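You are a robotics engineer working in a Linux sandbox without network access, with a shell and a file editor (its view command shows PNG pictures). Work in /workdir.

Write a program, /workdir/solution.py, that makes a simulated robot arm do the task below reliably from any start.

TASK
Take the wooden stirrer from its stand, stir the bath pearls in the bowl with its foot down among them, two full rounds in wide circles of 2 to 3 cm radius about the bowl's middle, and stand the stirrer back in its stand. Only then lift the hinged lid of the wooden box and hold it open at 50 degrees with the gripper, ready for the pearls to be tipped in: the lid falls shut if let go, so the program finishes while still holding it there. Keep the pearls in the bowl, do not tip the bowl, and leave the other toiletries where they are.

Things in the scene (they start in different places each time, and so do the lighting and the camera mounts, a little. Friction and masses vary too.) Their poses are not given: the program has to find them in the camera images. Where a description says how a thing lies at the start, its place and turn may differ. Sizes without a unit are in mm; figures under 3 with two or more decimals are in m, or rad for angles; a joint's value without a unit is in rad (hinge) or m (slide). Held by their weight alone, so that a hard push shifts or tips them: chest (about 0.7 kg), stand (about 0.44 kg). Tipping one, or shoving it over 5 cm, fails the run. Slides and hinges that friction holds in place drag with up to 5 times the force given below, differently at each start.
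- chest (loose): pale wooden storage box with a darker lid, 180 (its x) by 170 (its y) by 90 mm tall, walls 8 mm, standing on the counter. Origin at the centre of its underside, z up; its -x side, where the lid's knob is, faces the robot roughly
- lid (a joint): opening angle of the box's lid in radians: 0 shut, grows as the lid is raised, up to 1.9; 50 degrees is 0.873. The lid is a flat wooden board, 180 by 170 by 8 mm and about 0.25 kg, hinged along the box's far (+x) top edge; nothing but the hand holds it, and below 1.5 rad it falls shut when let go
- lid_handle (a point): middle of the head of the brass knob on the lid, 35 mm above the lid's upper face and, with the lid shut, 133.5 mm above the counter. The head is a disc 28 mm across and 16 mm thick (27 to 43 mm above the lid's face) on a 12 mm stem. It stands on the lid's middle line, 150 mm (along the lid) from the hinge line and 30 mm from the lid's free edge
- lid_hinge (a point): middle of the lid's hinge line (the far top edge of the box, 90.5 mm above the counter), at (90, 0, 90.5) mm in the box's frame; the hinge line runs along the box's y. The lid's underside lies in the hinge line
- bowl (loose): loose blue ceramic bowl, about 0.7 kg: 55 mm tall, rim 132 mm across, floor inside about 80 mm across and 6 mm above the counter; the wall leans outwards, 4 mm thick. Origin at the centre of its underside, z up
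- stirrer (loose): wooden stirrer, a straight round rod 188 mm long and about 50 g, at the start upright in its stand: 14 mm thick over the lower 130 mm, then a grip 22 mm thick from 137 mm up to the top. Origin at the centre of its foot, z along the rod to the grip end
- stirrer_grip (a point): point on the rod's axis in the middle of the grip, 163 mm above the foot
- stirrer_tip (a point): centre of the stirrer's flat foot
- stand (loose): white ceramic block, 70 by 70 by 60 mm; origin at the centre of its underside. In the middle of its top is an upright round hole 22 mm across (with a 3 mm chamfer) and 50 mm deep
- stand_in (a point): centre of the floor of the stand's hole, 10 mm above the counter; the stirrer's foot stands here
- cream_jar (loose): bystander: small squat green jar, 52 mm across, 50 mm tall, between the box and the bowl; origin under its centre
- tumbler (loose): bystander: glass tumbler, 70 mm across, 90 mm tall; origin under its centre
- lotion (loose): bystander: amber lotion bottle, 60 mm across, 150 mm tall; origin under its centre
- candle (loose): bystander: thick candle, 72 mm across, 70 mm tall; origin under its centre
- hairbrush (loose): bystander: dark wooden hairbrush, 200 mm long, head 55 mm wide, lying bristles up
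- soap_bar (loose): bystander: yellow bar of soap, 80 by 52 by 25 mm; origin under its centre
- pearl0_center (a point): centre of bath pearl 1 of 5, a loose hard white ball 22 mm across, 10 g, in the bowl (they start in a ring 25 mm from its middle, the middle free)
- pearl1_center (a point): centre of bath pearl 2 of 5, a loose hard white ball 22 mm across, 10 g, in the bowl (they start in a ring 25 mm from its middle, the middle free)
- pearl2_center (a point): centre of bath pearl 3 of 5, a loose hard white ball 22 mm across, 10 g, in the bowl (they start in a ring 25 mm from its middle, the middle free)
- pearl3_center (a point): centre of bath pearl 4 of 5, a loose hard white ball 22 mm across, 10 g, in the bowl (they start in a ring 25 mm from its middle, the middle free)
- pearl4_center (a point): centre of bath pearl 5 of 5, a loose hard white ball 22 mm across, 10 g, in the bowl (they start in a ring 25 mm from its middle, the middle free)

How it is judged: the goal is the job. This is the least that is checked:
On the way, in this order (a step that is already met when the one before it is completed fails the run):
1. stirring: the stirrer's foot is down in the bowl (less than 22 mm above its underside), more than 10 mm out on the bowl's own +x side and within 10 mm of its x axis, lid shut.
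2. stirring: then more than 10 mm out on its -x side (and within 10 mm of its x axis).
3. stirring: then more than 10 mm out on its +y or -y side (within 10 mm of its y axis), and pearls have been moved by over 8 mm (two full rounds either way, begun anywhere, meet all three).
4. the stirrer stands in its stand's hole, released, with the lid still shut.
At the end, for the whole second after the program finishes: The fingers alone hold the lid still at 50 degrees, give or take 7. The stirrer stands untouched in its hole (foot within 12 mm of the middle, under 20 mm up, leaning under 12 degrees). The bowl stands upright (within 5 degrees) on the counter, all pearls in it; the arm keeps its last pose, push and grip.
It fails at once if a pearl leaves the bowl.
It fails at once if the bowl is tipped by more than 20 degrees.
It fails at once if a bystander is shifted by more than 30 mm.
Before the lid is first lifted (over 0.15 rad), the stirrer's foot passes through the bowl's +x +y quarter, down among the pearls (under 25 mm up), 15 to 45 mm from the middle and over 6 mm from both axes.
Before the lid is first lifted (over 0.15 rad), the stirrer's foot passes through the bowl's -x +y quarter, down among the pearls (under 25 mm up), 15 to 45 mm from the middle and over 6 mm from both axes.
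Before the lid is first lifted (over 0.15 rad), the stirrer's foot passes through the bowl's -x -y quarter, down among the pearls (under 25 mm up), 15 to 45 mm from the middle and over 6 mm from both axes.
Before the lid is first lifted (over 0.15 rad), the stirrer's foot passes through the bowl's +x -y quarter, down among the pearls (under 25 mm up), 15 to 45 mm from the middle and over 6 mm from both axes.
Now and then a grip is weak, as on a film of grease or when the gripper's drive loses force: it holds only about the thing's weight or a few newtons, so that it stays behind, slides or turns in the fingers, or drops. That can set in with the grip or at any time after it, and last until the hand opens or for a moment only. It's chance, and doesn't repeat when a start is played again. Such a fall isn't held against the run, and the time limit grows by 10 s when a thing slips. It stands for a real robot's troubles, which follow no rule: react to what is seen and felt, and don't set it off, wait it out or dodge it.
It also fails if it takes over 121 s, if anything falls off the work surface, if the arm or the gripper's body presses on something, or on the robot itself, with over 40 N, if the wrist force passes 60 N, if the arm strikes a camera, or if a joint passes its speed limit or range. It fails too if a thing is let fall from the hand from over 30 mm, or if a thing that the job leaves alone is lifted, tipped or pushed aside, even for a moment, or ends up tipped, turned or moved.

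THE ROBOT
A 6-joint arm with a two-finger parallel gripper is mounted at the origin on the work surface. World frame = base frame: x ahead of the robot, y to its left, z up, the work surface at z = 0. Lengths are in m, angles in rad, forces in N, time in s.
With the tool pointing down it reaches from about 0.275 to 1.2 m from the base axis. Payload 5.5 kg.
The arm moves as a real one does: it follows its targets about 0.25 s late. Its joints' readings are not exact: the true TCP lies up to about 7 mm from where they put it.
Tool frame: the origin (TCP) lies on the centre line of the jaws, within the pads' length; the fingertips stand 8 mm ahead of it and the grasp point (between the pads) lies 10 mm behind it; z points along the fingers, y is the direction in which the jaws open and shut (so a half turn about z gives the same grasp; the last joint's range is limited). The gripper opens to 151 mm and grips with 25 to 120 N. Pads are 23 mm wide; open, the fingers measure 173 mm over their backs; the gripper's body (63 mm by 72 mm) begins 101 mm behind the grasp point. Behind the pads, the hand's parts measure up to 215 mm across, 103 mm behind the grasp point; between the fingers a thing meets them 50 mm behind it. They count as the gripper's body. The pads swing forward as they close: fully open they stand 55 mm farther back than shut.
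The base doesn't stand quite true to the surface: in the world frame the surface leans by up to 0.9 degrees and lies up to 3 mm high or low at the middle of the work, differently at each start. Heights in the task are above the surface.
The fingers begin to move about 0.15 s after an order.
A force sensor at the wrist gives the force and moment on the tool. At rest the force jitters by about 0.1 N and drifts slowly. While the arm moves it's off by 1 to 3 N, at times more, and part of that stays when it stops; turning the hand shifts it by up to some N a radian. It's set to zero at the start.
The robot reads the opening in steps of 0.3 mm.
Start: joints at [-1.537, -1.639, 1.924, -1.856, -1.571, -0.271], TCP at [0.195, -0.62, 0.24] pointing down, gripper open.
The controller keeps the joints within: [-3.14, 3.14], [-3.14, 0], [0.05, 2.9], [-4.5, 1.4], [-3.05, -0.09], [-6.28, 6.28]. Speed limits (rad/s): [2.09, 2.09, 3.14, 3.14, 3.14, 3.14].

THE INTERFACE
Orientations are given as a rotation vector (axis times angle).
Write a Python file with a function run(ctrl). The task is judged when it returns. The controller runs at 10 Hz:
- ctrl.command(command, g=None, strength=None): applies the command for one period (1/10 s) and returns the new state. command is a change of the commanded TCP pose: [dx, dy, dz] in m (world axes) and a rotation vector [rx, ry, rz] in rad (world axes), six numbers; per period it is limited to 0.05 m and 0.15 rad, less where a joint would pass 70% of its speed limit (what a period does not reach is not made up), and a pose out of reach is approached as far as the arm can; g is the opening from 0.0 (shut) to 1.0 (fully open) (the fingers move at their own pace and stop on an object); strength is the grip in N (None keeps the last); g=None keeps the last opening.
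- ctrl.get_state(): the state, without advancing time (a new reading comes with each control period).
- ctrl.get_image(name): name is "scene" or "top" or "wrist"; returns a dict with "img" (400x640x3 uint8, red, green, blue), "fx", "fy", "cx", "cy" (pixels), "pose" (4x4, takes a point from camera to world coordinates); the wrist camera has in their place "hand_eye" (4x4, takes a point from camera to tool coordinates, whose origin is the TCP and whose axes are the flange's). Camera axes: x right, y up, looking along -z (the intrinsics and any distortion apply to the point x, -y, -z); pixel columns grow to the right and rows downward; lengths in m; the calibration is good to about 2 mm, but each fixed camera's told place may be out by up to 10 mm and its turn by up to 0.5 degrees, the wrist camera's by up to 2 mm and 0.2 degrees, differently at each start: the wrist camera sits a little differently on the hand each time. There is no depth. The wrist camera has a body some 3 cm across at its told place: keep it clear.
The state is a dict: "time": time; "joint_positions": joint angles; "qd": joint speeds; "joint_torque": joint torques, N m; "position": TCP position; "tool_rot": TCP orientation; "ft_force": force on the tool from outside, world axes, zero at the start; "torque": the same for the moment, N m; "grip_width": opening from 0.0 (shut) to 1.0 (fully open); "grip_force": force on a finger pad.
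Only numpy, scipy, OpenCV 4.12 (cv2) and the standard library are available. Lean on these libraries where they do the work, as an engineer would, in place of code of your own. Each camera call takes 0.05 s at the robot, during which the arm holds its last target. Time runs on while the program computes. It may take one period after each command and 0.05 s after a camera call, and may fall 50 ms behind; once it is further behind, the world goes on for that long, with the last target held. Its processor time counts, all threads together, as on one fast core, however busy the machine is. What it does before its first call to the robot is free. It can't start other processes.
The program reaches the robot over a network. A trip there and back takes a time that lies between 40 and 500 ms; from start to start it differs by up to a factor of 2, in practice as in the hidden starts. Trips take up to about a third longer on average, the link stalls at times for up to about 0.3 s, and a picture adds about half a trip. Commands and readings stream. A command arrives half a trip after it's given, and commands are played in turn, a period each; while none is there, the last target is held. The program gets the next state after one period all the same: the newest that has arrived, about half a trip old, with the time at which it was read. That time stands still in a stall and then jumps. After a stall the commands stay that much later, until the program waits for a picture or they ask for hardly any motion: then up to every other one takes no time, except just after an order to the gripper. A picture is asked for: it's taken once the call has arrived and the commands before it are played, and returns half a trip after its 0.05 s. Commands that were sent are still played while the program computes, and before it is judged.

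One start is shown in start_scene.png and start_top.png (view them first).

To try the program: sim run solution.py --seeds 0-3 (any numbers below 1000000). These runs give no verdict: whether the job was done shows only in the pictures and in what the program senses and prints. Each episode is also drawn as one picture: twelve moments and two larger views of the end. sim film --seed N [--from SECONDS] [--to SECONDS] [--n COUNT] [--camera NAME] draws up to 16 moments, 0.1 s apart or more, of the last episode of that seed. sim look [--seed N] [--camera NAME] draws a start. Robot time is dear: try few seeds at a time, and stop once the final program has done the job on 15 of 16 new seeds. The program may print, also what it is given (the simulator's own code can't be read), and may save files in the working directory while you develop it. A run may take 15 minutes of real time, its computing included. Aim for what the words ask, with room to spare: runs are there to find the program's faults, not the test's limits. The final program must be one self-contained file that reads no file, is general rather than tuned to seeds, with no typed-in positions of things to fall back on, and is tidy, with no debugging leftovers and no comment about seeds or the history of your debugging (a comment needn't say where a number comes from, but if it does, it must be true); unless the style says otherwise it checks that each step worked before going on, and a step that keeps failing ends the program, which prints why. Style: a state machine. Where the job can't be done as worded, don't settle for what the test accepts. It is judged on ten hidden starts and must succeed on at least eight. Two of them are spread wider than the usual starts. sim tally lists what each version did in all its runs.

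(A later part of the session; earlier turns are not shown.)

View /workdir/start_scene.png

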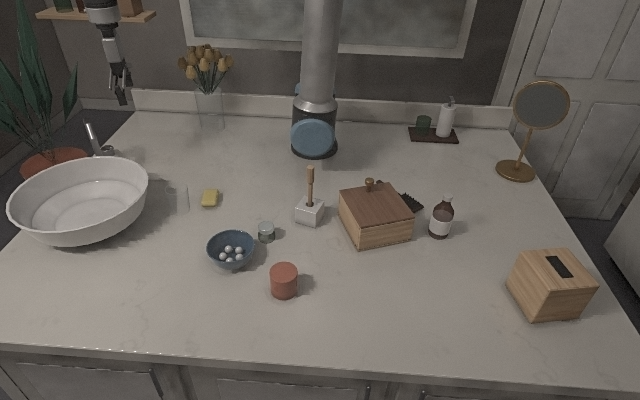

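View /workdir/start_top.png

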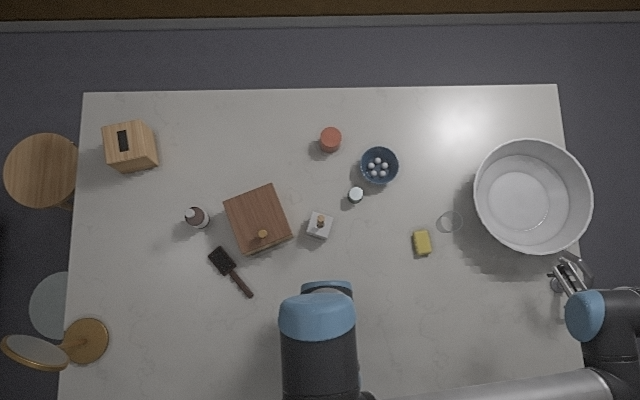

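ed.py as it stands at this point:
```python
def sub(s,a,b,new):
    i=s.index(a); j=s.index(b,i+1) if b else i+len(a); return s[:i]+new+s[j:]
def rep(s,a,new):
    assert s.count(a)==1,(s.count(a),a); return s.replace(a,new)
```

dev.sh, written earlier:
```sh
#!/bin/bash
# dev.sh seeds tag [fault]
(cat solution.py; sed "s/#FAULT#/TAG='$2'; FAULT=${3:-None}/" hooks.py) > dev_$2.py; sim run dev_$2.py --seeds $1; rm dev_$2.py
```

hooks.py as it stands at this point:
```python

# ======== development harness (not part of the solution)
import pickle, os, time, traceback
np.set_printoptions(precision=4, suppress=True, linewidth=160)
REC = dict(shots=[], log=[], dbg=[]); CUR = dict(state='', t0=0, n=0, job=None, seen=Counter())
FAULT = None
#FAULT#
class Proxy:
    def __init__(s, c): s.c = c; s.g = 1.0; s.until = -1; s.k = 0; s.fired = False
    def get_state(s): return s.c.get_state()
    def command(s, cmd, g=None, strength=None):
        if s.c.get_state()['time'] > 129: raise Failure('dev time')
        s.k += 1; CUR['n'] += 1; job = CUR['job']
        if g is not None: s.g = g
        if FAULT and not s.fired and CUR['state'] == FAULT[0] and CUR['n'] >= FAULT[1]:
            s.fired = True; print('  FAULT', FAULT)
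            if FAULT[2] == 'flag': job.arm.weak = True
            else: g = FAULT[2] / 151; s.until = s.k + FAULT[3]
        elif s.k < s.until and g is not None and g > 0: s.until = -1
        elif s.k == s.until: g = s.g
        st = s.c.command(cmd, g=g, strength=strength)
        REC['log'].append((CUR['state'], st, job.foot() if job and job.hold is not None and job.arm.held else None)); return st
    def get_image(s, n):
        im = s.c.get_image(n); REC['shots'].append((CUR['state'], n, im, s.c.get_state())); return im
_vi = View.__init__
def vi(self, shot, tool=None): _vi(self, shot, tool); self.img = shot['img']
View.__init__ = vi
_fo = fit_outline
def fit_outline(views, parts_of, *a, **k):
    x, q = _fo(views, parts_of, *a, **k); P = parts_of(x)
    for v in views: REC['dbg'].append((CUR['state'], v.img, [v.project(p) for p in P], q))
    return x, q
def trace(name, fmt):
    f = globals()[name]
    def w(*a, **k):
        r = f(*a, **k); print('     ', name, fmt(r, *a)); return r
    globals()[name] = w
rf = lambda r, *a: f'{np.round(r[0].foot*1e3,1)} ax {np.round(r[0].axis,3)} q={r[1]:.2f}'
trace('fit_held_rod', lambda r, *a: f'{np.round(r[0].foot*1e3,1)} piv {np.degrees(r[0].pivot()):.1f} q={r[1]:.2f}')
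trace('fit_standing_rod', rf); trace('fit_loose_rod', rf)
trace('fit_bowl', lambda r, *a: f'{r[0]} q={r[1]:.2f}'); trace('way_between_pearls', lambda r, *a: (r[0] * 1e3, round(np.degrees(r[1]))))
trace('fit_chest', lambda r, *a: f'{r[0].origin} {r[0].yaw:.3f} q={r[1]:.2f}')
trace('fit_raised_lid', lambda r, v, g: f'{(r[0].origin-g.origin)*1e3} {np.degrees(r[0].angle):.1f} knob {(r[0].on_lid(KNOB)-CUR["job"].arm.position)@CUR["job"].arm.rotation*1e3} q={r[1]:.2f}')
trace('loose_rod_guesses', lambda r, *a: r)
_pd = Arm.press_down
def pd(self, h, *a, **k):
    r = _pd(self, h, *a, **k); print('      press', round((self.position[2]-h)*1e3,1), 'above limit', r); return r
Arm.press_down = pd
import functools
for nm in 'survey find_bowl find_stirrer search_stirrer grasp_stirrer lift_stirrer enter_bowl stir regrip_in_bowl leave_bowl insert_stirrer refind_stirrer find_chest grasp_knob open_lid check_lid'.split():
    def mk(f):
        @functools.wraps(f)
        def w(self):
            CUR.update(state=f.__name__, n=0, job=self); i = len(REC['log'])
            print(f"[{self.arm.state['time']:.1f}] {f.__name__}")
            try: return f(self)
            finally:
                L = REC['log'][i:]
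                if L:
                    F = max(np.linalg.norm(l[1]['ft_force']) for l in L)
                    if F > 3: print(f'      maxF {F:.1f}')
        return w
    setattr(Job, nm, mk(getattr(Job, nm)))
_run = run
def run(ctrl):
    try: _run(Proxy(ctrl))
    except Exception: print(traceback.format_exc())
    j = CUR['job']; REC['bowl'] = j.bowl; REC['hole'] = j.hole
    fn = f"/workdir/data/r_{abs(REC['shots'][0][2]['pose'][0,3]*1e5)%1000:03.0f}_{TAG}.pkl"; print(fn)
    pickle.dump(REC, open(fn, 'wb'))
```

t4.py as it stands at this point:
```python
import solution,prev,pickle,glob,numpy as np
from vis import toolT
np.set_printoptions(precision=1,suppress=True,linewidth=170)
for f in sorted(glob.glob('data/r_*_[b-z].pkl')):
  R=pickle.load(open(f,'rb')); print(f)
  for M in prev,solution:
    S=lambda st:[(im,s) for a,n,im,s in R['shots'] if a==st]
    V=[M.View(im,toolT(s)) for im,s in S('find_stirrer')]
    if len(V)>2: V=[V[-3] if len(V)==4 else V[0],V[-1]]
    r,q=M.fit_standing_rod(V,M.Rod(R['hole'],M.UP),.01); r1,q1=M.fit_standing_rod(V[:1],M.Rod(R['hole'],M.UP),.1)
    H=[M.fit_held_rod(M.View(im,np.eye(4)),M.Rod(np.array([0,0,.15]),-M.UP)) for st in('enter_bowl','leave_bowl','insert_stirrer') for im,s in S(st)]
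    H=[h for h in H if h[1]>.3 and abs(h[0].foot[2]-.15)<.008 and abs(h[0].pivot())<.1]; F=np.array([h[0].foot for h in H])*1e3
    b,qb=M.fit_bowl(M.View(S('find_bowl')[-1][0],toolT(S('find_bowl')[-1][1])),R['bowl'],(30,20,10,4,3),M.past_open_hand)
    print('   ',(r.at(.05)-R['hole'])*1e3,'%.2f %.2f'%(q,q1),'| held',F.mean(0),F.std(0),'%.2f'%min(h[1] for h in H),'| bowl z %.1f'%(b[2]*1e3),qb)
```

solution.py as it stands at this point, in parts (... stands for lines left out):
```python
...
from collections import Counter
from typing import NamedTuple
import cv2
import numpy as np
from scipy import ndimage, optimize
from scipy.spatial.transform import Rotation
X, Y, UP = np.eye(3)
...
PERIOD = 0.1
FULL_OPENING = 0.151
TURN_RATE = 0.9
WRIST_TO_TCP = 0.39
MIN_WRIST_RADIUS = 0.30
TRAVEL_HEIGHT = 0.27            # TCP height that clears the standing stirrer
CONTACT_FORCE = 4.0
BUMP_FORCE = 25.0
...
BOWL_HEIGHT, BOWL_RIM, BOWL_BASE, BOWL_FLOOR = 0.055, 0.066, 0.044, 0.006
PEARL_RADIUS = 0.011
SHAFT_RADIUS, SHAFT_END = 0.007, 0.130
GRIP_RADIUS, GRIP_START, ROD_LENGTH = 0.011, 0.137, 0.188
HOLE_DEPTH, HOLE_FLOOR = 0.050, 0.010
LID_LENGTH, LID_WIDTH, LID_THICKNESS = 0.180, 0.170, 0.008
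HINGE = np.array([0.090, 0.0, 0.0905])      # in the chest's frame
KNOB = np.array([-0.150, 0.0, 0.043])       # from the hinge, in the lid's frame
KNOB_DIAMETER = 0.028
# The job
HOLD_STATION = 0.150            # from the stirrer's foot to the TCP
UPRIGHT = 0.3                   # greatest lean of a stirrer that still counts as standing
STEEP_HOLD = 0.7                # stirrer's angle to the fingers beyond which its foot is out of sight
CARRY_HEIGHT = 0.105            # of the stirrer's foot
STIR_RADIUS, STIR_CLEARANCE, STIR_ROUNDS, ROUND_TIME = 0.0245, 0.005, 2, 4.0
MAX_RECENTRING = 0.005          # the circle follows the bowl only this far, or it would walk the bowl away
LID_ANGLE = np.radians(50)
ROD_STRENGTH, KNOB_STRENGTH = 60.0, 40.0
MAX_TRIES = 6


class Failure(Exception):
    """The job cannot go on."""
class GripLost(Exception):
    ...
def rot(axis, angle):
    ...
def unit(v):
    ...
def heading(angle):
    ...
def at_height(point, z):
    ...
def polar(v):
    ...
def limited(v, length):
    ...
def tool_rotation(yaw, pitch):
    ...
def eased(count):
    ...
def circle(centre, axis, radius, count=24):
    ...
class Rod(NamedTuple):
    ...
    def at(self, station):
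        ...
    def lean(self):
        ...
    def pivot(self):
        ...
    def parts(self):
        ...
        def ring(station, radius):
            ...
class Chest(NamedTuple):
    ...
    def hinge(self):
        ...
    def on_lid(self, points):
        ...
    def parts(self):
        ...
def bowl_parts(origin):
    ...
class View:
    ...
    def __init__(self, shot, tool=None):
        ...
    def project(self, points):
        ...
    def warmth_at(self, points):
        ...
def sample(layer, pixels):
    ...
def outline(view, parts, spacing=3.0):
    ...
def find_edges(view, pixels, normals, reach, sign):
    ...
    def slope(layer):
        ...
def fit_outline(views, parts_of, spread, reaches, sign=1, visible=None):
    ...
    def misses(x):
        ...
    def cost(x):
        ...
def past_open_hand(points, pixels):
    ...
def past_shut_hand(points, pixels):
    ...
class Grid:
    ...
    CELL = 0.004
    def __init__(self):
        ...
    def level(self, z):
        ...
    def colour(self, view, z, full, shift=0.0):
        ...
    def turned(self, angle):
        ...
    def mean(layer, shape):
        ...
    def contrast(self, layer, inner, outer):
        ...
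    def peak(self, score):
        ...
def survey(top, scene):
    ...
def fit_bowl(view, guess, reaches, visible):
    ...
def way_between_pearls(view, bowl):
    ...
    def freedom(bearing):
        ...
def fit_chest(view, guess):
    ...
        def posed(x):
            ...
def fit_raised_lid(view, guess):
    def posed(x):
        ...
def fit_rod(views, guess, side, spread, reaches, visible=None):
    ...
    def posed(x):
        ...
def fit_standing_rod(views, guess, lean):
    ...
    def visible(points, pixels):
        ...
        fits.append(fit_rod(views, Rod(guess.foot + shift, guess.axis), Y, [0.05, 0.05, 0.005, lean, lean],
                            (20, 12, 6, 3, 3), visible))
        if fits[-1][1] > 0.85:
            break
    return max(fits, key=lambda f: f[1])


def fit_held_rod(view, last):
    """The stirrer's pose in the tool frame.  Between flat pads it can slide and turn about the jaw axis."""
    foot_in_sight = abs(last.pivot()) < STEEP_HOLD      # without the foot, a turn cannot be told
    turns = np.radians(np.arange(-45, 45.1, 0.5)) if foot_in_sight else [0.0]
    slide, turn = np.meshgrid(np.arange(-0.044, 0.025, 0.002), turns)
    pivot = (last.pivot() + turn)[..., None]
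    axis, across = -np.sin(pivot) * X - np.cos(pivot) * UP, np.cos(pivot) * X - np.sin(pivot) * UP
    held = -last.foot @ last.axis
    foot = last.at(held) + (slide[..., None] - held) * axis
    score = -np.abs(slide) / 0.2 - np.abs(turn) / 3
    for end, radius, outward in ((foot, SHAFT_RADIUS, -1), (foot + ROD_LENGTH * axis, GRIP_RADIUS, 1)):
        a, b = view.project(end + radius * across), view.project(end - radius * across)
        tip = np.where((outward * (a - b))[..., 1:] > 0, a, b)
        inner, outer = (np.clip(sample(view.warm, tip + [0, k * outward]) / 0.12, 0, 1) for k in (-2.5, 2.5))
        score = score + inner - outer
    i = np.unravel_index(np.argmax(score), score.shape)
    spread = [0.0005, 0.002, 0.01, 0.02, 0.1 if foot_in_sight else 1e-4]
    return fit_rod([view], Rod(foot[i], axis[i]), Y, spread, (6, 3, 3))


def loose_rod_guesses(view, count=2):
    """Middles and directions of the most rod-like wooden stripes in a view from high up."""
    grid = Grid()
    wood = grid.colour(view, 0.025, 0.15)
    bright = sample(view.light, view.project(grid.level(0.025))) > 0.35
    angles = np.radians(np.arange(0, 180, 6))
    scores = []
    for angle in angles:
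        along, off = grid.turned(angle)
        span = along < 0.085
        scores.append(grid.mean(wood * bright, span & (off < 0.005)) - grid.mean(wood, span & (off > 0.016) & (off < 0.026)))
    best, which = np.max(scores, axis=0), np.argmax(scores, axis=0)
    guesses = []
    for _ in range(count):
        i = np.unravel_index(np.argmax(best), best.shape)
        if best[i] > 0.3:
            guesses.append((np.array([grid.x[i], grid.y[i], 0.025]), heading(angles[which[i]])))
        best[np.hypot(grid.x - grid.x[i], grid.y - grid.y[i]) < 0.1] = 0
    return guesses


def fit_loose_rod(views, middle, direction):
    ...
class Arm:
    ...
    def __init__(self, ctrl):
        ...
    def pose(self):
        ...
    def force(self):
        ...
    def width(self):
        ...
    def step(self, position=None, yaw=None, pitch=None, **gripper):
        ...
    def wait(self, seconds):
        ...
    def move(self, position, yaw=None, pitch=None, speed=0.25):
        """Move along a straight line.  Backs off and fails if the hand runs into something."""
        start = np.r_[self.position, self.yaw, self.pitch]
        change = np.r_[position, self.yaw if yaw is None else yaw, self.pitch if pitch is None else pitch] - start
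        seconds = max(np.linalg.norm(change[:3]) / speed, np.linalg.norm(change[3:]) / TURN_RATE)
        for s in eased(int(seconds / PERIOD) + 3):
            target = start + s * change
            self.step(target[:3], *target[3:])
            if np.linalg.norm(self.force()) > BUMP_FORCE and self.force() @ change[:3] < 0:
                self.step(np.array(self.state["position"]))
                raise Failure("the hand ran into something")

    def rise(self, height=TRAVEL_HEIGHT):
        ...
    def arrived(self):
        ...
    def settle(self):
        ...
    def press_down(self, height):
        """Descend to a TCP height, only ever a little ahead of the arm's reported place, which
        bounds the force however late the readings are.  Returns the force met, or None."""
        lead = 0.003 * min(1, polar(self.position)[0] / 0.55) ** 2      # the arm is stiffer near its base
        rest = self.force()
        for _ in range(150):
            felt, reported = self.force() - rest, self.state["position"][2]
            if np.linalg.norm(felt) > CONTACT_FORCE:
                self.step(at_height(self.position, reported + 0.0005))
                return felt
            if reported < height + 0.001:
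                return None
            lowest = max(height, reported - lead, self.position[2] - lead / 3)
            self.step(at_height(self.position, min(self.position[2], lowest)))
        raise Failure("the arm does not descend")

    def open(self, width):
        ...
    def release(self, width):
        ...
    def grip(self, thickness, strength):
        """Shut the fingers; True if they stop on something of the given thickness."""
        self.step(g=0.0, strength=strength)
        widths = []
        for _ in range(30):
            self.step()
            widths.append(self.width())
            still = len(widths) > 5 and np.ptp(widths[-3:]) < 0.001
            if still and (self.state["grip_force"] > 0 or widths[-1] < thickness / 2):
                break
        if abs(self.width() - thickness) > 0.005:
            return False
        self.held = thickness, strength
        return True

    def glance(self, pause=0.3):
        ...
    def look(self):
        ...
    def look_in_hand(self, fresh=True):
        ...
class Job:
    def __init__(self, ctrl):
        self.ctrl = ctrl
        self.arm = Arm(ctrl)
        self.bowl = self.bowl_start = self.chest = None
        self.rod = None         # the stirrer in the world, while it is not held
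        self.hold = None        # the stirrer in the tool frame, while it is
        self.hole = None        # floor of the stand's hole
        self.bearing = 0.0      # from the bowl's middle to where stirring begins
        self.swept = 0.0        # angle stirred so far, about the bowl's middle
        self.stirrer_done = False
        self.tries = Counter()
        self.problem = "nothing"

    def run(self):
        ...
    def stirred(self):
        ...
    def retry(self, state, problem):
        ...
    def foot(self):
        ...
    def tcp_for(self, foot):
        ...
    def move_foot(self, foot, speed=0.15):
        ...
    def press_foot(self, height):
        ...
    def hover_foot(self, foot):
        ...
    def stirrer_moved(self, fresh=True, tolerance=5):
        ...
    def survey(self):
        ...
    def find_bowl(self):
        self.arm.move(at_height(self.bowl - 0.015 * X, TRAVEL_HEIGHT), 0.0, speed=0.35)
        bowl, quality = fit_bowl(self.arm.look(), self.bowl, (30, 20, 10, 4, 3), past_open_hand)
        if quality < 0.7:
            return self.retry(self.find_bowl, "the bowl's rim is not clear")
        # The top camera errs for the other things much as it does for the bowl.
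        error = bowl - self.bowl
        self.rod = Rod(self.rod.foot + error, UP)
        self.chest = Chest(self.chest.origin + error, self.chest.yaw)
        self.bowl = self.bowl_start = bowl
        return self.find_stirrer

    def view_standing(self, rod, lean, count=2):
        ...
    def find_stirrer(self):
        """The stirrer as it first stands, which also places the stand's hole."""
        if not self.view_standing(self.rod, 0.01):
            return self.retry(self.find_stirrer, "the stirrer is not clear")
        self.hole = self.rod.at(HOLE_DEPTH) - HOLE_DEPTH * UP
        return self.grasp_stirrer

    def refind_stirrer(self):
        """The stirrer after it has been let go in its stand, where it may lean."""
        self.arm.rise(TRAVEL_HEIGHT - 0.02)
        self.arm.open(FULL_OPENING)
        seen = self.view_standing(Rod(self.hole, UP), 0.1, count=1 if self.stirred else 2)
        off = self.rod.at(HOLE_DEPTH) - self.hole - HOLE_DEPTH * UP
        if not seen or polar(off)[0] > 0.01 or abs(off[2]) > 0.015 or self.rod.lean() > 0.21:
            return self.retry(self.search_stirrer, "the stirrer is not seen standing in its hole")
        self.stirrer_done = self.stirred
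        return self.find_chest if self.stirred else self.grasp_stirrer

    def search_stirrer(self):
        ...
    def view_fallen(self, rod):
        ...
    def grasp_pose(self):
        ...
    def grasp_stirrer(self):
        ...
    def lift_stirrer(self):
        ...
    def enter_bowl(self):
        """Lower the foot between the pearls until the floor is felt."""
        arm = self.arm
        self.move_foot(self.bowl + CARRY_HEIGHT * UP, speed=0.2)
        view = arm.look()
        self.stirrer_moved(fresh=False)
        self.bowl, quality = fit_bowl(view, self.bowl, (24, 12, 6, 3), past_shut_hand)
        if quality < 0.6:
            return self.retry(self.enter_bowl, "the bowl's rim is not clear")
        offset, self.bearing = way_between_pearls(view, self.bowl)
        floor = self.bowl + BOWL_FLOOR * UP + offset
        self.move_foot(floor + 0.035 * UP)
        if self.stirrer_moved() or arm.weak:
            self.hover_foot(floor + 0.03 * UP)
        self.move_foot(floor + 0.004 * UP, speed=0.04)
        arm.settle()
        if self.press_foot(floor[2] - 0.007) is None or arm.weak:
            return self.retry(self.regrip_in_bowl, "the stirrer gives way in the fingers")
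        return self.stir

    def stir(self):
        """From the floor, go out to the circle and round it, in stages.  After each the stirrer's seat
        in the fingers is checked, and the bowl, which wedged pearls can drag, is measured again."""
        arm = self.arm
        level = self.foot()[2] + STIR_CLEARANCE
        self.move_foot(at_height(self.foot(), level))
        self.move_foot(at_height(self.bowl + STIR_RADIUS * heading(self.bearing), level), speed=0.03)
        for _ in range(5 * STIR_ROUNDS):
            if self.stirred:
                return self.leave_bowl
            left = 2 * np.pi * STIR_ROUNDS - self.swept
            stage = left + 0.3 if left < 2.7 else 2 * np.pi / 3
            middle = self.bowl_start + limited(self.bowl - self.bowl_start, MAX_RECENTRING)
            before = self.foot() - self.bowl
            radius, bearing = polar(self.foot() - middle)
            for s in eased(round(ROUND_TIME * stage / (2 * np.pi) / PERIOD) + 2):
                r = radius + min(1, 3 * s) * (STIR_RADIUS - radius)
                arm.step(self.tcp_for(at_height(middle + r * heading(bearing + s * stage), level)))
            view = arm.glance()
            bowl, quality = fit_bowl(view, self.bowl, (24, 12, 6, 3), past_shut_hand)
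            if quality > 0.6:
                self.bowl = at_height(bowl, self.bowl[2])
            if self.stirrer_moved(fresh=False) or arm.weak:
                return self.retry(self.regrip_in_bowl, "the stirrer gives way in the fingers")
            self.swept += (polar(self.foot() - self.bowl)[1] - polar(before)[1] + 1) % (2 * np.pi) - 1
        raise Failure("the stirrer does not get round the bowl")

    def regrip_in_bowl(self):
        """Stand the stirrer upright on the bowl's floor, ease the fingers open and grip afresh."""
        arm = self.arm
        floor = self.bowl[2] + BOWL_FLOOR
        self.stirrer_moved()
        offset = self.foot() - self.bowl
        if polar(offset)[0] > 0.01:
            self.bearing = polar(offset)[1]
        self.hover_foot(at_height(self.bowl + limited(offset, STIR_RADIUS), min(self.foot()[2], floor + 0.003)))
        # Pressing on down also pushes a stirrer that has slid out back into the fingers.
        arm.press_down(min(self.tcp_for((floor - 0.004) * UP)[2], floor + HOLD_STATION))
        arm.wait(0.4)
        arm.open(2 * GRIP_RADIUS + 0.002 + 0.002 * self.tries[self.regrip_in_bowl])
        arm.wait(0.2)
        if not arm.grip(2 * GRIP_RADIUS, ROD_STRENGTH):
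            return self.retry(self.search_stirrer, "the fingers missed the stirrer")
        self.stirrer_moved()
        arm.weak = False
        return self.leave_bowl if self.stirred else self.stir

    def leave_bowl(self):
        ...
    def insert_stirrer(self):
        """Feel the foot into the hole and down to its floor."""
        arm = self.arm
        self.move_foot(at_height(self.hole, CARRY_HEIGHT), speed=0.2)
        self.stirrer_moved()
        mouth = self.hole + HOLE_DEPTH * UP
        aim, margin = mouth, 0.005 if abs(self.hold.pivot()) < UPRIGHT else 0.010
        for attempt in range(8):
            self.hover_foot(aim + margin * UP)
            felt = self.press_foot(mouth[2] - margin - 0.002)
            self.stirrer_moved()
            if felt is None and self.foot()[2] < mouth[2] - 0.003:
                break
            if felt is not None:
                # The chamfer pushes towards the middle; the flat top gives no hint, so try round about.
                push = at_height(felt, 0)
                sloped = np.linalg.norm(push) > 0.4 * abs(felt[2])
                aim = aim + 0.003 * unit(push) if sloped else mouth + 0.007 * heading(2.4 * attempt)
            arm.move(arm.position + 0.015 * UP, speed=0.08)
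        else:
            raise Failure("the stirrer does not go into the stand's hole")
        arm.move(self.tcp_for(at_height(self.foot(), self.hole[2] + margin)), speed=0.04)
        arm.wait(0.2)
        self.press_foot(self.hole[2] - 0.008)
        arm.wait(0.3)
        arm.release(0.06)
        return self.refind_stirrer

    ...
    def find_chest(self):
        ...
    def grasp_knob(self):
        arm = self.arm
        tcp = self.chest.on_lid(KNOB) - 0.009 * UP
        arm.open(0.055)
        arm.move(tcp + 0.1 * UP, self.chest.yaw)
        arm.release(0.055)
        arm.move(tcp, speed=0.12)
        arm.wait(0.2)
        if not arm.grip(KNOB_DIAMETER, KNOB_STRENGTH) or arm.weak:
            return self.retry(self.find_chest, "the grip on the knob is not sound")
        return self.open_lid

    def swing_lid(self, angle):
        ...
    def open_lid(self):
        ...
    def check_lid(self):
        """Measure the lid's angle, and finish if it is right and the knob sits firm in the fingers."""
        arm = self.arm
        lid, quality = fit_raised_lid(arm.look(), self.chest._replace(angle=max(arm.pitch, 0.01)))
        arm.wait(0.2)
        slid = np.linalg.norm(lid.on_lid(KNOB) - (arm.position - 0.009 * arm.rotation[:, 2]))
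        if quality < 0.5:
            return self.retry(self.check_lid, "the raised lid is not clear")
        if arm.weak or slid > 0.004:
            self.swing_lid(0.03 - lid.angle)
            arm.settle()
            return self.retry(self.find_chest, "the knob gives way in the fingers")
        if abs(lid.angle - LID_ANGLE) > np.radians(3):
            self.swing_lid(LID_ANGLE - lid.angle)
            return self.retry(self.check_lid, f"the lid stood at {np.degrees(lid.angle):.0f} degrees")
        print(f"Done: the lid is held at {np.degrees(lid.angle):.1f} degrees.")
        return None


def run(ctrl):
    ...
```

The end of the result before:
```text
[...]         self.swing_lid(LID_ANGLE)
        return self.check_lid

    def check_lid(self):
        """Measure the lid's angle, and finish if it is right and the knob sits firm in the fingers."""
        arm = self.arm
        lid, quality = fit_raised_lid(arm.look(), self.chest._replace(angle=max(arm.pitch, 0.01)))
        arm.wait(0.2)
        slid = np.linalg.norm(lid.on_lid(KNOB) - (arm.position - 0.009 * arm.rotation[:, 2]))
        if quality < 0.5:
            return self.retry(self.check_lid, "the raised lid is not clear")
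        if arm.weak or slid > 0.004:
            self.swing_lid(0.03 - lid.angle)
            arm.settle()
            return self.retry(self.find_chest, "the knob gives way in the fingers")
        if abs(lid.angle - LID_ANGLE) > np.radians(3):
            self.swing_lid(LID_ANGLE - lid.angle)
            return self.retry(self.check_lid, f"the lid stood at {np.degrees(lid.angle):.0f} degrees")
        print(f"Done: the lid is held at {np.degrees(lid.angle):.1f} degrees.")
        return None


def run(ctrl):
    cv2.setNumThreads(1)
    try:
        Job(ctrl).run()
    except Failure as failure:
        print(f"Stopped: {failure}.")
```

```bash
cd /workdir; python3 - <<'E'
import pickle,numpy as np
np.set_printoptions(precision=1,suppress=True,linewidth=170)
R=pickle.load(open('data/r_286_d.pkl','rb'))
for st,s,f in R['log']:
    if st=='grasp_stirrer' and s['time']>52.3: print(round(s['time'],1),s['position']*1e3,s['ft_force'],round(s['grip_width']*151))
E
python3 - <<'E'
from ed import *
s=open('solution.py').read()
s=rep(s,"if np.linalg.norm(self.force()) > BUMP_FORCE and self.force() @ change[:3] < 0:","if -self.force() @ change[:3] > BUMP_FORCE * np.linalg.norm(change[:3]):")
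s=rep(s,"Backs off and fails if","Stops and fails if")
s=rep(s,"        lead = 0.003 * min(1, polar(self.position)[0] / 0.55) ** 2      # the arm is stiffer near its base",
"        # The arm is stiffer near its base, and bare fingers give less than a held thing does.\n        lead = 0.003 * min(1, polar(self.position)[0] / (0.45 if self.held else 0.6)) ** 2")
s=rep(s,"for _ in range(150):","for _ in range(200):")
s=rep(s,"        slid = np.linalg.norm(lid.on_lid(KNOB) - (arm.position - 0.009 * arm.rotation[:, 2]))","        across, _, along = (lid.on_lid(KNOB) - arm.position) @ arm.rotation\n        slid = np.hypot(across, along + KNOB_DEPTH)")
s=rep(s,"self.chest.on_lid(KNOB) - 0.009 * UP","self.chest.on_lid(KNOB) - KNOB_DEPTH * UP")
s=rep(s,"LID_ANGLE = ","KNOB_DEPTH = 0.009              # from the middle of the knob's head to the TCP\nLID_ANGLE = ")
s=rep(s,"        self.bowl = self.bowl_start = bowl\n","        self.bowl = bowl\n")
s=rep(s,"        offset, self.bearing = way_between_pearls(view, self.bowl)\n","        self.bowl_start = self.bowl\n        offset, self.bearing = way_between_pearls(view, self.bowl)\n")
s=rep(s,'''level), speed=0.03)
        for _ in range(5''','''level), speed=0.03)
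        # After an interruption, whatever lies between here and the last good stage is stirred again.
        self.swept = max(0.0, self.swept - (self.reached - self.bearing) % (2 * np.pi))
        for _ in range(5''')
s=rep(s,"            before = self.foot() - self.bowl\n","            before = polar(self.foot() - self.bowl)[1]\n")
s=rep(s,"            self.swept += (polar(self.foot() - self.bowl)[1] - polar(before)[1] + 1) % (2 * np.pi) - 1","            self.reached = polar(self.foot() - self.bowl)[1]\n            self.swept += stage + (self.reached - before - stage + np.pi) % (2 * np.pi) - np.pi")
s=rep(s,"        self.stirrer_done = False\n","        self.reached = 0.0      # bearing at which that angle ends\n        self.stirrer_done = False\n")
open('solution.py','w').write(s)
h=open('hooks.py').read()
h=h.replace("_run = run","""def tip(job, ang, yaw):
    a = job.arm; f = job.foot(); a.move(a.position, yaw); p0 = a.pitch
    for s in eased(int(ang / .04) + 4): a.step(f - tool_rotation(yaw, p0 + s * ang) @ job.hold.foot, yaw, p0 + s * ang)
    a.wait(.4)
if FAULT and FAULT[0] == 'lean':
    _rel = Arm.release; _sm = Job.stirrer_moved
    def rel(self, w):
        if CUR['state'] == 'insert_stirrer' and not CUR['job'].stirred: self.move(self.position + .002 * UP); tip(CUR['job'], .075, FAULT[1])
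        _rel(self, w)
    def sm(self, fresh=True, tolerance=5):
        return _sm(self, fresh, tolerance) or (tolerance == 8 and self.tries[self.lift_stirrer] == 1)
    Arm.release = rel; Job.stirrer_moved = sm
if FAULT and FAULT[0] == 'rim':
    def leave_bowl(self):
        self.move_foot(at_height(self.bowl - .03 * heading(FAULT[1]), self.foot()[2] + .002), .03); tip(self, .9, FAULT[1]); self.arm.release(.04); raise GripLost
    Job.leave_bowl = leave_bowl
_run = run""")
open('hooks.py','w').write(h)
E
./dev.sh 16 g "('lean',0.7)" > o1 & ./dev.sh 17 h "('rim',-0.5)" > o2 ; wait; cat o1 o2 | grep -v fit_bowl
```

```text
52.4 [ 332.  -145.1   11.1] [-0.  -0.   0.2] 40
52.5 [ 332.  -145.1   10.9] [-0.2 -0.1 -0.2] 40
52.6 [ 332.  -145.1   10.6] [-0.   0.3 -0.3] 40
52.7 [ 332.  -145.1   10.4] [ 0.1 -0.1 -0.2] 40
52.8 [ 332.  -145.1   10.2] [-0.1 -0.2  0. ] 40
52.9 [ 332.  -145.1    9.9] [ 0.  -0.2 -0.2] 40
53.0 [ 332.  -145.1    9.6] [-0.2 -0.   0. ] 40
53.1 [ 332.  -145.1    9.4] [-0.1 -0.1  0.1] 40
53.2 [ 332.  -145.1    9.2] [-0.1 -0.2  0.1] 40
53.3 [ 332.  -145.1    8.9] [-0.1 -0.3  0.1] 40
53.4 [ 332.  -145.1    8.8] [-0.  -0.1  0.3] 40
53.5 [ 332.  -145.2    8.5] [-0.6  0.   1.3] 40
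53.6 [ 332.1 -145.2    8.3] [-1.1  0.9  3.1] 40
53.6 [ 332.1 -145.2    8.3] [-1.1  0.9  3.1] 40
53.6 [ 332.1 -145.2    8.3] [-1.1  0.9  3.1] 40
53.9 [ 332.2 -145.3    8. ] [-9.5 11.  21.9] 40
54.0 [ 332.2 -145.3    8. ] [-10.9  12.6  24.9] 40
54.1 [ 332.2 -145.3    7.9] [-12.1  13.8  27.1] 40
54.2 [ 332.1 -145.2    8.2] [-4.5  4.9  9.5] 40
54.3 [ 332.  -145.1    8.6] [-0.4  0.2 -0.1] 40
54.4 [ 332.  -145.1    9.7] [-0.5  0.4  0.2] 40
54.5 [ 332.  -145.1   10.9] [0.3 0.1 0.3] 40
54.6 [ 332.  -145.2   11.9] [-0.3 -0.1  0.4] 40
54.7 [ 332.  -145.1   12.4] [ 0.  -0.2  0.6] 35
54.8 [ 332.1 -145.2   12.6] [-0.7  1.5  6.6] 18
54.9 [ 332.3 -145.5   13.1] [ 0.3 -0.6  3. ] 17
55.0 [ 332.3 -145.4   13.1] [ 0.3 -0.6  2.8] 17
55.1 [ 332.3 -145.4   13.1] [ 0.2 -0.6  2.7] 17
seed 16: stopped at 73.91 s: the force at the wrist passed 60 N (73.91 s, 1.18 s of it while the program computed)
  peaks (forces smoothed over 0.04 s; joint_speed as a share of its limit): {'wrist_N': 60.95, 'joint_speed': 0.57}
  printed:
    [0.0] survey
    [1.2] find_bowl
          maxF 4.3
    [5.0] find_stirrer
          fit_standing_rod [523.   80.1   8. ] ax [-0.003  0.005  1.   ] q=1.00
          fit_standing_rod [523.8  81.6  14.6] ax [0.002 0.01  1.   ] q=0.95
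    [8.3] grasp_stirrer
          maxF 7.4
    [11.2] lift_stirrer
          fit_held_rod [ -3.8   0.3 149.7] piv -1.3 q=0.81
          fit_held_rod [ -0.4   0.8 152.1] piv 0.2 q=0.83
    13.2 s: the stirrer gives way in the fingers; next: insert_stirrer
          maxF 7.6
    [13.2] insert_stirrer
          fit_held_rod [ -0.5   0.8 152.9] piv 0.3 q=0.89
          fit_held_rod [ -0.8   0.7 152.8] piv 0.2 q=0.86
          press 0.0 above limit None
          fit_held_rod [ -1.7   0.8 152.4] piv -0.2 q=0.88
          press 7.1 above limit [-1.1915 -0.3228  4.8169]
          maxF 18.5
    [24.5] refind_stirrer
          fit_standing_rod [518.9  75.5  11.6] ax [0.12  0.074 0.99 ] q=0.87
          fit_standing_rod [520.2  81.5  14.2] ax [0.116 0.047 0.992] q=0.92
    [29.2] grasp_stirrer
          maxF 6.0
    [32.1] lift_stirrer
          fit_held_rod [ -5.4   0.1 145.9] piv -2.1 q=0.93
          press 0.0 above limit None
    36.8 s: the grip on the stirrer is weak; next: refind_stirrer
    [36.8] refind_stirrer
          fit_standing_rod [517.8  80.6  12.1] ax [0.176 0.048 0.983] q=0.97
          fit_standing_rod [517.4  82.   14.8] ax [0.18  0.045 0.983] q=1.00
    [41.4] grasp_stirrer
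          maxF 5.2
    [44.5] lift_stirrer
          fit_held_rod [ -6.3  -0.4 144.4] piv -2.4 q=0.91
          press 0.0 above limit None
    49.1 s: the grip on the stirrer is weak; next: refind_stirrer
    [49.1] refind_stirrer
          fit_standing_rod [518.2  79.8  12.1] ax [0.174 0.055 0.983] q=0.97
          fit_standing_rod [518.7  80.   14.5] ax [0.173 0.058 0.983] q=0.97
    [53.5] grasp_stirrer
          maxF 5.7
    [56.4] lift_stirrer
          fit_held_rod [ -7.   -0.7 145.9] piv -2.6 q=0.87
          fit_held_rod [ -0.3  -0.  150. ] piv 0.2 q=0.85
          maxF 5.9
    [58.3] enter_bowl
          fit_held_rod [  0.6   0.3 150.3] piv 0.7 q=0.91
          way_between_pearls (array([ 3., -2.,  0.]), 116)
          fit_held_rod [  0.6   0.2 150.5] piv 0.6 q=0.94
          press 7.1 above limit [-0.1304  0.2472  4.5366]
          maxF 9.4
    [64.7] stir
          fit_held_rod [  0.6  -0.2 150.9] piv 0.6 q=0.96
          fit_held_rod [ -0.5   0.4 151. ] piv 0.2 q=0.92
          fit_held_rod [  4.1   0.8 133. ] piv 1.9 q=0.70
    72.8 s: the stirrer gives way in the fingers; next: regrip_in_bowl
          maxF 16.6
    [72.8] regrip_in_bowl
          fit_held_rod [  4.6   0.7 132.3] piv 2.1 q=0.71
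          maxF 33.2
seed 16 drawn, picture: /workdir/pics/film_50_16.png
1 run
seed 17: stopped at 121.01 s: out of time (121.01 s, 3.45 s of it while the program computed)
  peaks (forces smoothed over 0.04 s; joint_speed as a share of its limit): {'wrist_N': 19.25, 'joint_speed': 0.44}
  printed:
    [0.0] survey
    [1.1] find_bowl
          maxF 5.0
    [3.6] find_stirrer
          fit_standing_rod [510.7 -59.3   6.6] ax [-0.     0.001  1.   ] q=0.98
          fit_standing_rod [512.3 -57.7  12.1] ax [0.    0.001 1.   ] q=0.99
    [8.0] grasp_stirrer
          maxF 7.4
    [10.8] lift_stirrer
          fit_held_rod [ -1.3  -0.7 150.6] piv -0.4 q=0.94
          fit_held_rod [  0.1  -0.6 151.9] piv 0.4 q=0.90
          maxF 7.6
    [12.8] enter_bowl
          fit_held_rod [  0.7  -0.5 151.7] piv 0.5 q=0.87
          way_between_pearls (array([4., 3., 0.]), 108)
          fit_held_rod [  0.7  -0.5 151.8] piv 0.5 q=0.89
          press 7.3 above limit [-0.8711  1.0365  6.5023]
          maxF 11.1
    [19.4] stir
          fit_held_rod [  0.9  -0.6 151.7] piv 0.6 q=0.88
          fit_held_rod [ -0.4  -0.5 151.7] piv 0.1 q=0.92
          fit_held_rod [  0.5  -0.7 151.9] piv 0.5 q=0.95
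          fit_held_rod [  0.6  -0.9 152. ] piv 0.5 q=0.90
          fit_held_rod [ -0.2  -0.1 151.8] piv 0.2 q=0.93
          fit_held_rod [  1.   -0.2 152.1] piv 0.7 q=0.87
          maxF 18.7
    38.3 s: the stirrer slipped out of the fingers; next: search_stirrer
    [38.3] search_stirrer
          fit_standing_rod [512.3 -57.6  12.1] ax [0. 0. 1.] q=0.00
          loose_rod_guesses [(array([ 0.79 , -0.368,  0.025]), array([-0.809 ,  0.5878,  0.    ])), (array([0.582, 0.236, 0.025]), array([-0.9511,  0.309 ,  0.    ]))]
          fit_loose_rod [ 713.4 -309.9   28.4] ax [ 0.78  -0.589 -0.212] q=1.00
          fit_loose_rod [ 709.6 -306.9    8.6] ax [ 0.804 -0.595  0.016] q=0.98
          maxF 4.4
    [47.8] grasp_stirrer
          press 6.3 above limit [-1.4935  0.2506  8.4511]
    54.0 s: the fingers missed the stirrer; next: search_stirrer
          maxF 19.0
    [54.0] search_stirrer
          fit_standing_rod [512.3 -57.6  12.1] ax [0. 0. 1.] q=0.00
          loose_rod_guesses [(array([ 0.786, -0.364,  0.025]), array([-0.809 ,  0.5878,  0.    ])), (array([0.638, 0.208, 0.025]), array([-0.9511,  0.309 ,  0.    ]))]
          fit_loose_rod [ 718.9 -311.1   37.4] ax [ 0.681 -0.571 -0.459] q=1.00
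          fit_loose_rod [ 709.6 -306.9    9.1] ax [ 0.802 -0.597  0.015] q=0.99
          maxF 4.0
    [66.3] grasp_stirrer
          press 6.1 above limit [-1.079  -0.1817  7.0127]
    72.7 s: the fingers missed the stirrer; next: search_stirrer
          maxF 19.8
    [72.7] search_stirrer
          fit_standing_rod [512.3 -57.6  12.1] ax [0. 0. 1.] q=0.00
          loose_rod_guesses [(array([ 0.786, -0.364,  0.025]), array([-0.809 ,  0.5878,  0.    ])), (array([0.638, 0.208, 0.025]), array([-0.9511,  0.309 ,  0.    ]))]
          fit_loose_rod [ 711.2 -307.5   18.8] ax [ 0.729 -0.597 -0.335] q=1.00
          fit_loose_rod [ 709.6 -306.7    8.8] ax [ 0.8  -0.6   0.02] q=0.99
          maxF 3.6
    [84.9] grasp_stirrer
          press 5.8 above limit [-0.0397  0.2468  4.0238]
    91.4 s: the fingers missed the stirrer; next: search_stirrer
          maxF 14.6
    [91.4] search_stirrer
          fit_standing_rod [512.3 -57.6  12.1] ax [0. 0. 1.] q=0.00
          loose_rod_guesses [(array([ 0.786, -0.364,  0.025]), array([-0.809 ,  0.5878,  0.    ])), (array([0.634, 0.208, 0.025]), array([-0.9511,  0.309 ,  0.    ]))]
          fit_loose_rod [ 715.5 -309.3   29.7] ax [ 0.701 -0.587 -0.406] q=1.00
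          fit_loose_rod [ 709.9 -306.6    9.5] ax [ 0.798 -0.603  0.012] q=1.00
          maxF 3.5
    [103.6] grasp_stirrer
          press 6.2 above limit [0.0916 0.0956 5.1616]
    109.9 s: the fingers missed the stirrer; next: search_stirrer
          maxF 16.2
    [109.9] search_stirrer
          fit_standing_rod [512.3 -57.6  12.1] ax [0. 0. 1.] q=0.00
          loose_rod_guesses [(array([ 0.786, -0.364,  0.025]), array([-0.809 ,  0.5878,  0.    ])), (array([0.634, 0.208, 0.025]), array([-0.9511,  0.309 ,  0.    ]))]
          fit_loose_rod [ 714.8 -308.8   27. ] ax [ 0.701 -0.593 -0.396] q=1.00
          maxF 3.9
seed 17 drawn, picture: /workdir/pics/film_49_17.png
1 run
```

```bash
cd /workdir; sim film --seed 16 --from 70.3 --to 73.8 --n 16 --camera wrist; sim film --seed 16 --from 31.3 --to 34.3 --n 16 --camera wrist; ls -t data | head -3
```

View /workdir/pics/part_6_16.png

View /workdir/pics/part_7_16.png

```text
picture: /workdir/pics/part_6_16.png
picture: /workdir/pics/part_7_16.png
r_460_c.pkl
r_286_d.pkl
r_252_f.pkl
```

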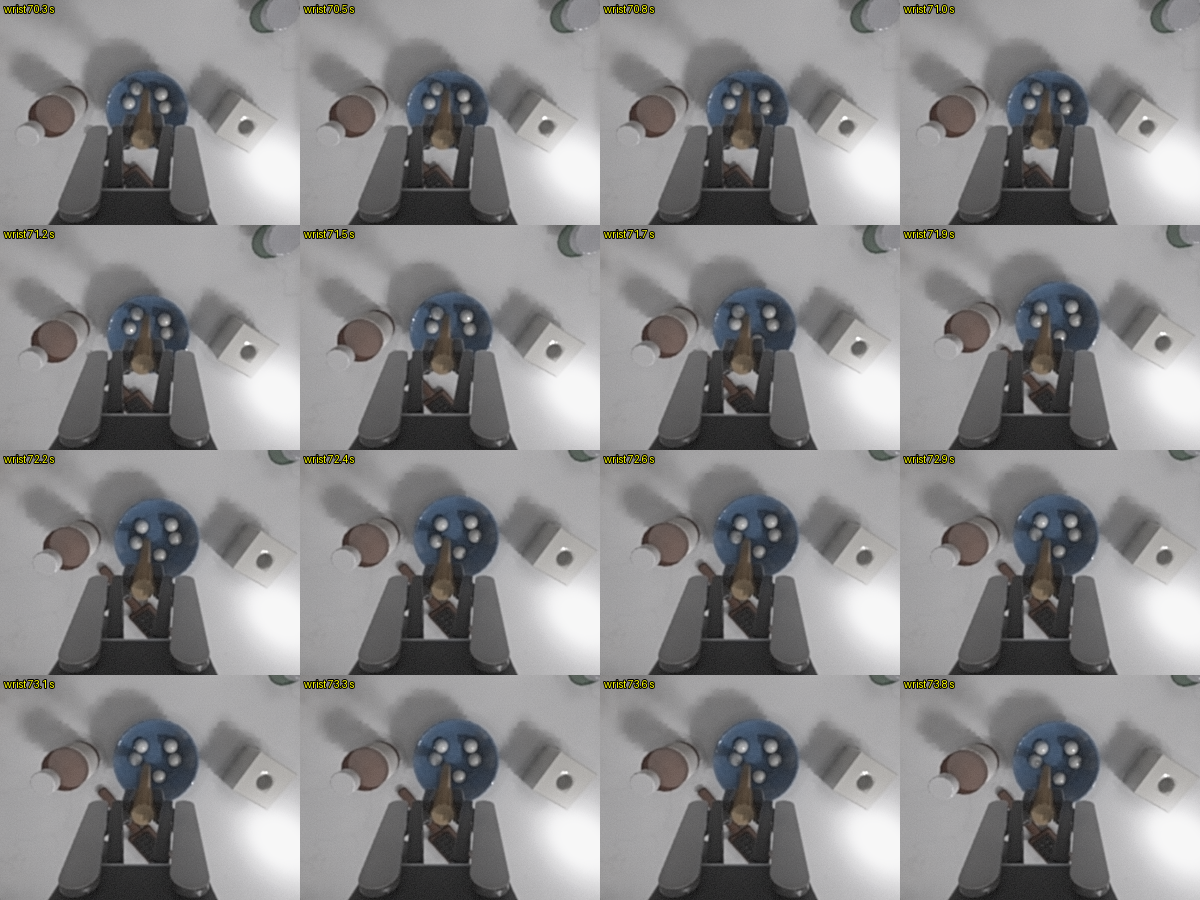

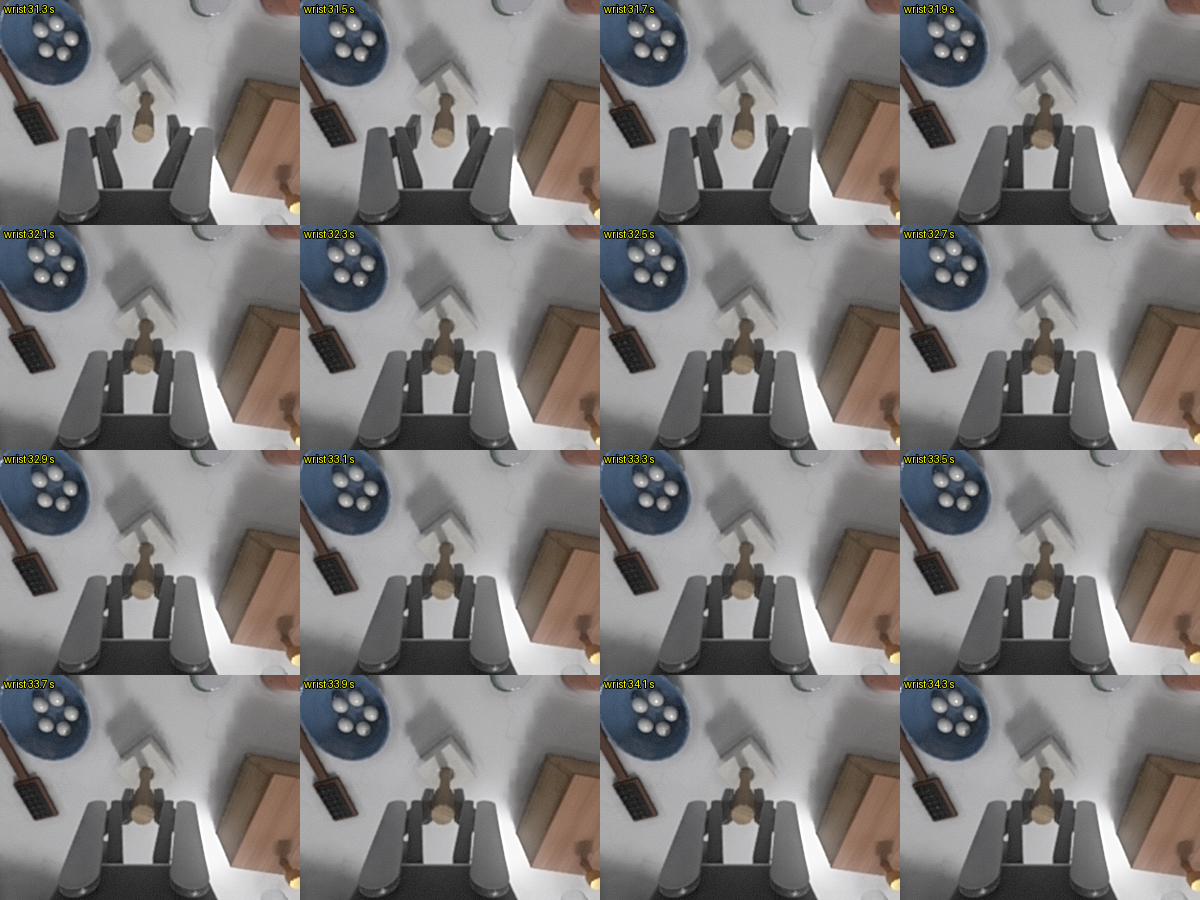

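```bash
cd /workdir; python3 - <<'E'
from ed import *
s=open('solution.py').read()
s=sub(s,"def fit_held_rod(","def loose_rod_guesses(",'''def fit_held_rod(view, last):
    """The stirrer's pose in the tool frame.  Between flat pads it can slide and turn about the jaw axis.

    Poses that put both its ends on an edge compete with the last pose for the best whole outline.
    """
    foot_in_sight = abs(last.pivot()) < STEEP_HOLD      # without the foot, a turn cannot be told
    turns = np.radians(np.arange(-45, 45.1, 0.5)) if foot_in_sight else [0.0]
    slide, turn = np.meshgrid(np.arange(-0.044, 0.025, 0.002), turns)
    pivot = (last.pivot() + turn)[..., None]
    axis, across = -np.sin(pivot) * X - np.cos(pivot) * UP, np.cos(pivot) * X - np.sin(pivot) * UP
    held = -last.foot @ last.axis
    foot = last.at(held) + (slide[..., None] - held) * axis
    score = -np.abs(slide) / 0.2 - np.abs(turn) / 3
    for end, radius, outward in ((foot, SHAFT_RADIUS, -1), (foot + ROD_LENGTH * axis, GRIP_RADIUS, 1)):
        a, b = view.project(end + radius * across), view.project(end - radius * across)
        tip = np.where((outward * (a - b))[..., 1:] > 0, a, b)
        inner, outer = (sample(view.warm, tip + [0, k * outward]) for k in (-2.5, 2.5))
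        score = score + np.tanh((inner - outer) / 0.12) - np.clip(outer / 0.4, 0, 1)
    peaks = np.argwhere(score == ndimage.maximum_filter(score, 7))
    peaks = sorted(map(tuple, peaks), key=lambda i: -score[i])[:2]

    spread = [0.0005, 0.002, 0.01, 0.02, 0.1 if foot_in_sight else 1e-4]
    unmoved, *moved = (fit_rod([view], start, Y, spread, (5, 3, 3))
                       for start in [last, *(Rod(foot[i], axis[i]) for i in peaks)])
    best = max(moved, key=lambda f: f[1])
    return best if best[1] > unmoved[1] + 0.04 else unmoved


''')
s=rep(s,"if abs(self.width() - thickness) > 0.005:","if not 0.6 * thickness < self.width() < thickness + 0.005:")
s=rep(s,"self.hover_foot(at_height(self.bowl + limited(offset, STIR_RADIUS), min(self.foot()[2], floor + 0.003)))","self.hover_foot(at_height(self.bowl + limited(offset, STIR_RADIUS), self.foot()[2]))")
s=rep(s,"""        self.move_foot(floor + 0.035 * UP)
        if self.stirrer_moved() or arm.weak:
            self.hover_foot(floor + 0.03 * UP)
        self.move_foot(floor + 0.004 * UP, speed=0.04)
        arm.settle()
""","""        self.move_foot(floor + 0.035 * UP)
        if self.stirrer_moved() or arm.weak:    # its length is then uncertain: feel all the way down
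            self.hover_foot(floor + 0.025 * UP)
        else:
            self.move_foot(floor + 0.004 * UP, speed=0.04)
        arm.settle()
""")
s=rep(s,"""        arm.move(self.tcp_for(at_height(self.foot(), self.hole[2] + margin)), speed=0.04)
""","""        margin += 0.012 * arm.weak      # after a slip its length is less certain
        arm.move(self.tcp_for(at_height(self.foot(), self.hole[2] + margin)), speed=0.04)
""")
open('solution.py','w').write(s)
h=open('hooks.py').read()
h=h.replace("> 129","> 120")
h=h.replace("        REC['log'].append","        if job and job.arm.held and st['grip_force'] < job.arm.held[1] / 2 and not job.arm.weak: print('      LOW FORCE', round(st['time'],1), st['grip_force'], st['grip_width']*151)\n        REC['log'].append")
open('hooks.py','w').write(h)
E
cat > t5.py <<'E'
from solution import *
import pickle,glob,time
np.set_printoptions(precision=1,suppress=True,linewidth=170)
h0=Rod(np.array([0,0,.15]),-UP)
for f in sorted(glob.glob('data/r_*_[b-z].pkl')):
  R=pickle.load(open(f,'rb')); out=[]; bad=0; n=0; t=time.time()
  ims=[im for a,_,im,s in R['shots'] if a in('enter_bowl','stir','leave_bowl') and s['grip_width']*151>15 and s['grip_width']*151<22]
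  for im in ims[::2]:
    v=View(im,np.eye(4)); r,q=fit_held_rod(v,h0); out.append(f'{r.foot[0]*1e3:.0f},{r.foot[2]*1e3:.0f}({q:.2f})')
    if q<.5: continue
    for sl,tu in ((.012,0),(.025,0),(-.01,0),(0,.09),(0,-.09),(.006,.2),(.01,-.25)):   # pretend the last pose was elsewhere
        ax=rot(Y,tu)@r.axis; l=Rod(r.at(.15)+(sl-.15)*ax,ax); r2,_=fit_held_rod(v,l); n+=1
        e=np.linalg.norm(r2.foot-r.foot)
        if e>.004: bad+=1; out.append(f'BAD{sl,tu,round(e*1e3)}')
  print(f[5:],*out,bad,n,round((time.time()-t)/(n+len(ims)/2),3))
R=pickle.load(open('data/r_460_c.pkl','rb')); print([round(s['grip_force']) for st,s,f in R['log'] if 11.8<s['time']<16])
E
python3 t5.py
```

```text
r_013_d.pkl 1,152(0.99) 2,152(0.98) 0 14 0.079
r_252_f.pkl 1,150(0.95) 2,150(0.92) 2,150(0.92) 1,148(0.78) 3,149(0.89) 2,148(0.84) 0 42 0.077
r_286_d.pkl 1,151(0.83) 3,151(0.91) 2,151(0.86) -0,150(0.81) 1,151(0.91) 0 35 0.078
r_386_b.pkl -1,151(0.93) -1,151(0.85) 0,151(0.90) -1,151(0.94) -1,151(0.93) 0 35 0.084
r_460_c.pkl -1,149(0.86) -0,149(0.88) -2,149(0.87) -0,149(0.85) -1,149(0.86) 0 35 0.095
r_533_c.pkl -1,153(0.87) 1,153(0.93) 0,154(0.95) 1,154(0.89) -1,154(0.96) 1,154(0.87) BAD(0.01, -0.25, 6) 1 42 0.096
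r_682_e.pkl 0,150(0.87) 1,150(0.80) BAD(0, -0.09, 12) BAD(0.01, -0.25, 20) -0,150(0.87) BAD(0.01, -0.25, 7) -0,150(0.90) -0,150(0.86) BAD(0.01, -0.25, 11) 4 35 0.094
r_705_e.pkl 2,151(0.86) 3,151(0.91) 1,152(0.88) 0,151(0.88) 2,165(0.78) BAD(0.006, 0.2, 7) BAD(0.01, -0.25, 16) 2 35 0.095
r_777_b.pkl 1,150(0.88) 2,150(0.96) 1,150(0.98) -1,150(0.96) 1,150(0.93) 0 35 0.094
r_861_c.pkl -2,152(0.78) -2,152(0.80) -4,153(0.82) BAD(0, -0.09, 5) -1,154(0.81) -2,154(0.85) 1 35 0.101
r_955_f.pkl 2,151(0.88) 4,151(0.93) 1,151(0.88) -1,150(0.88) 1,151(0.89) 0 35 0.093
r_977_d.pkl -1,149(0.96) 1,149(0.99) -1,149(0.99) -1,149(0.94) -1,148(0.94) 0 35 0.102
[0, 59, 59, 25, 3, 2, 2, 2, 2, 2, 2, 2, 2, 60, 60, 60, 60, 60, 60, 60, 60, 60, 60, 60, 60, 60, 60, 60, 60, 60, 60, 60, 60, 60, 60, 60]
```

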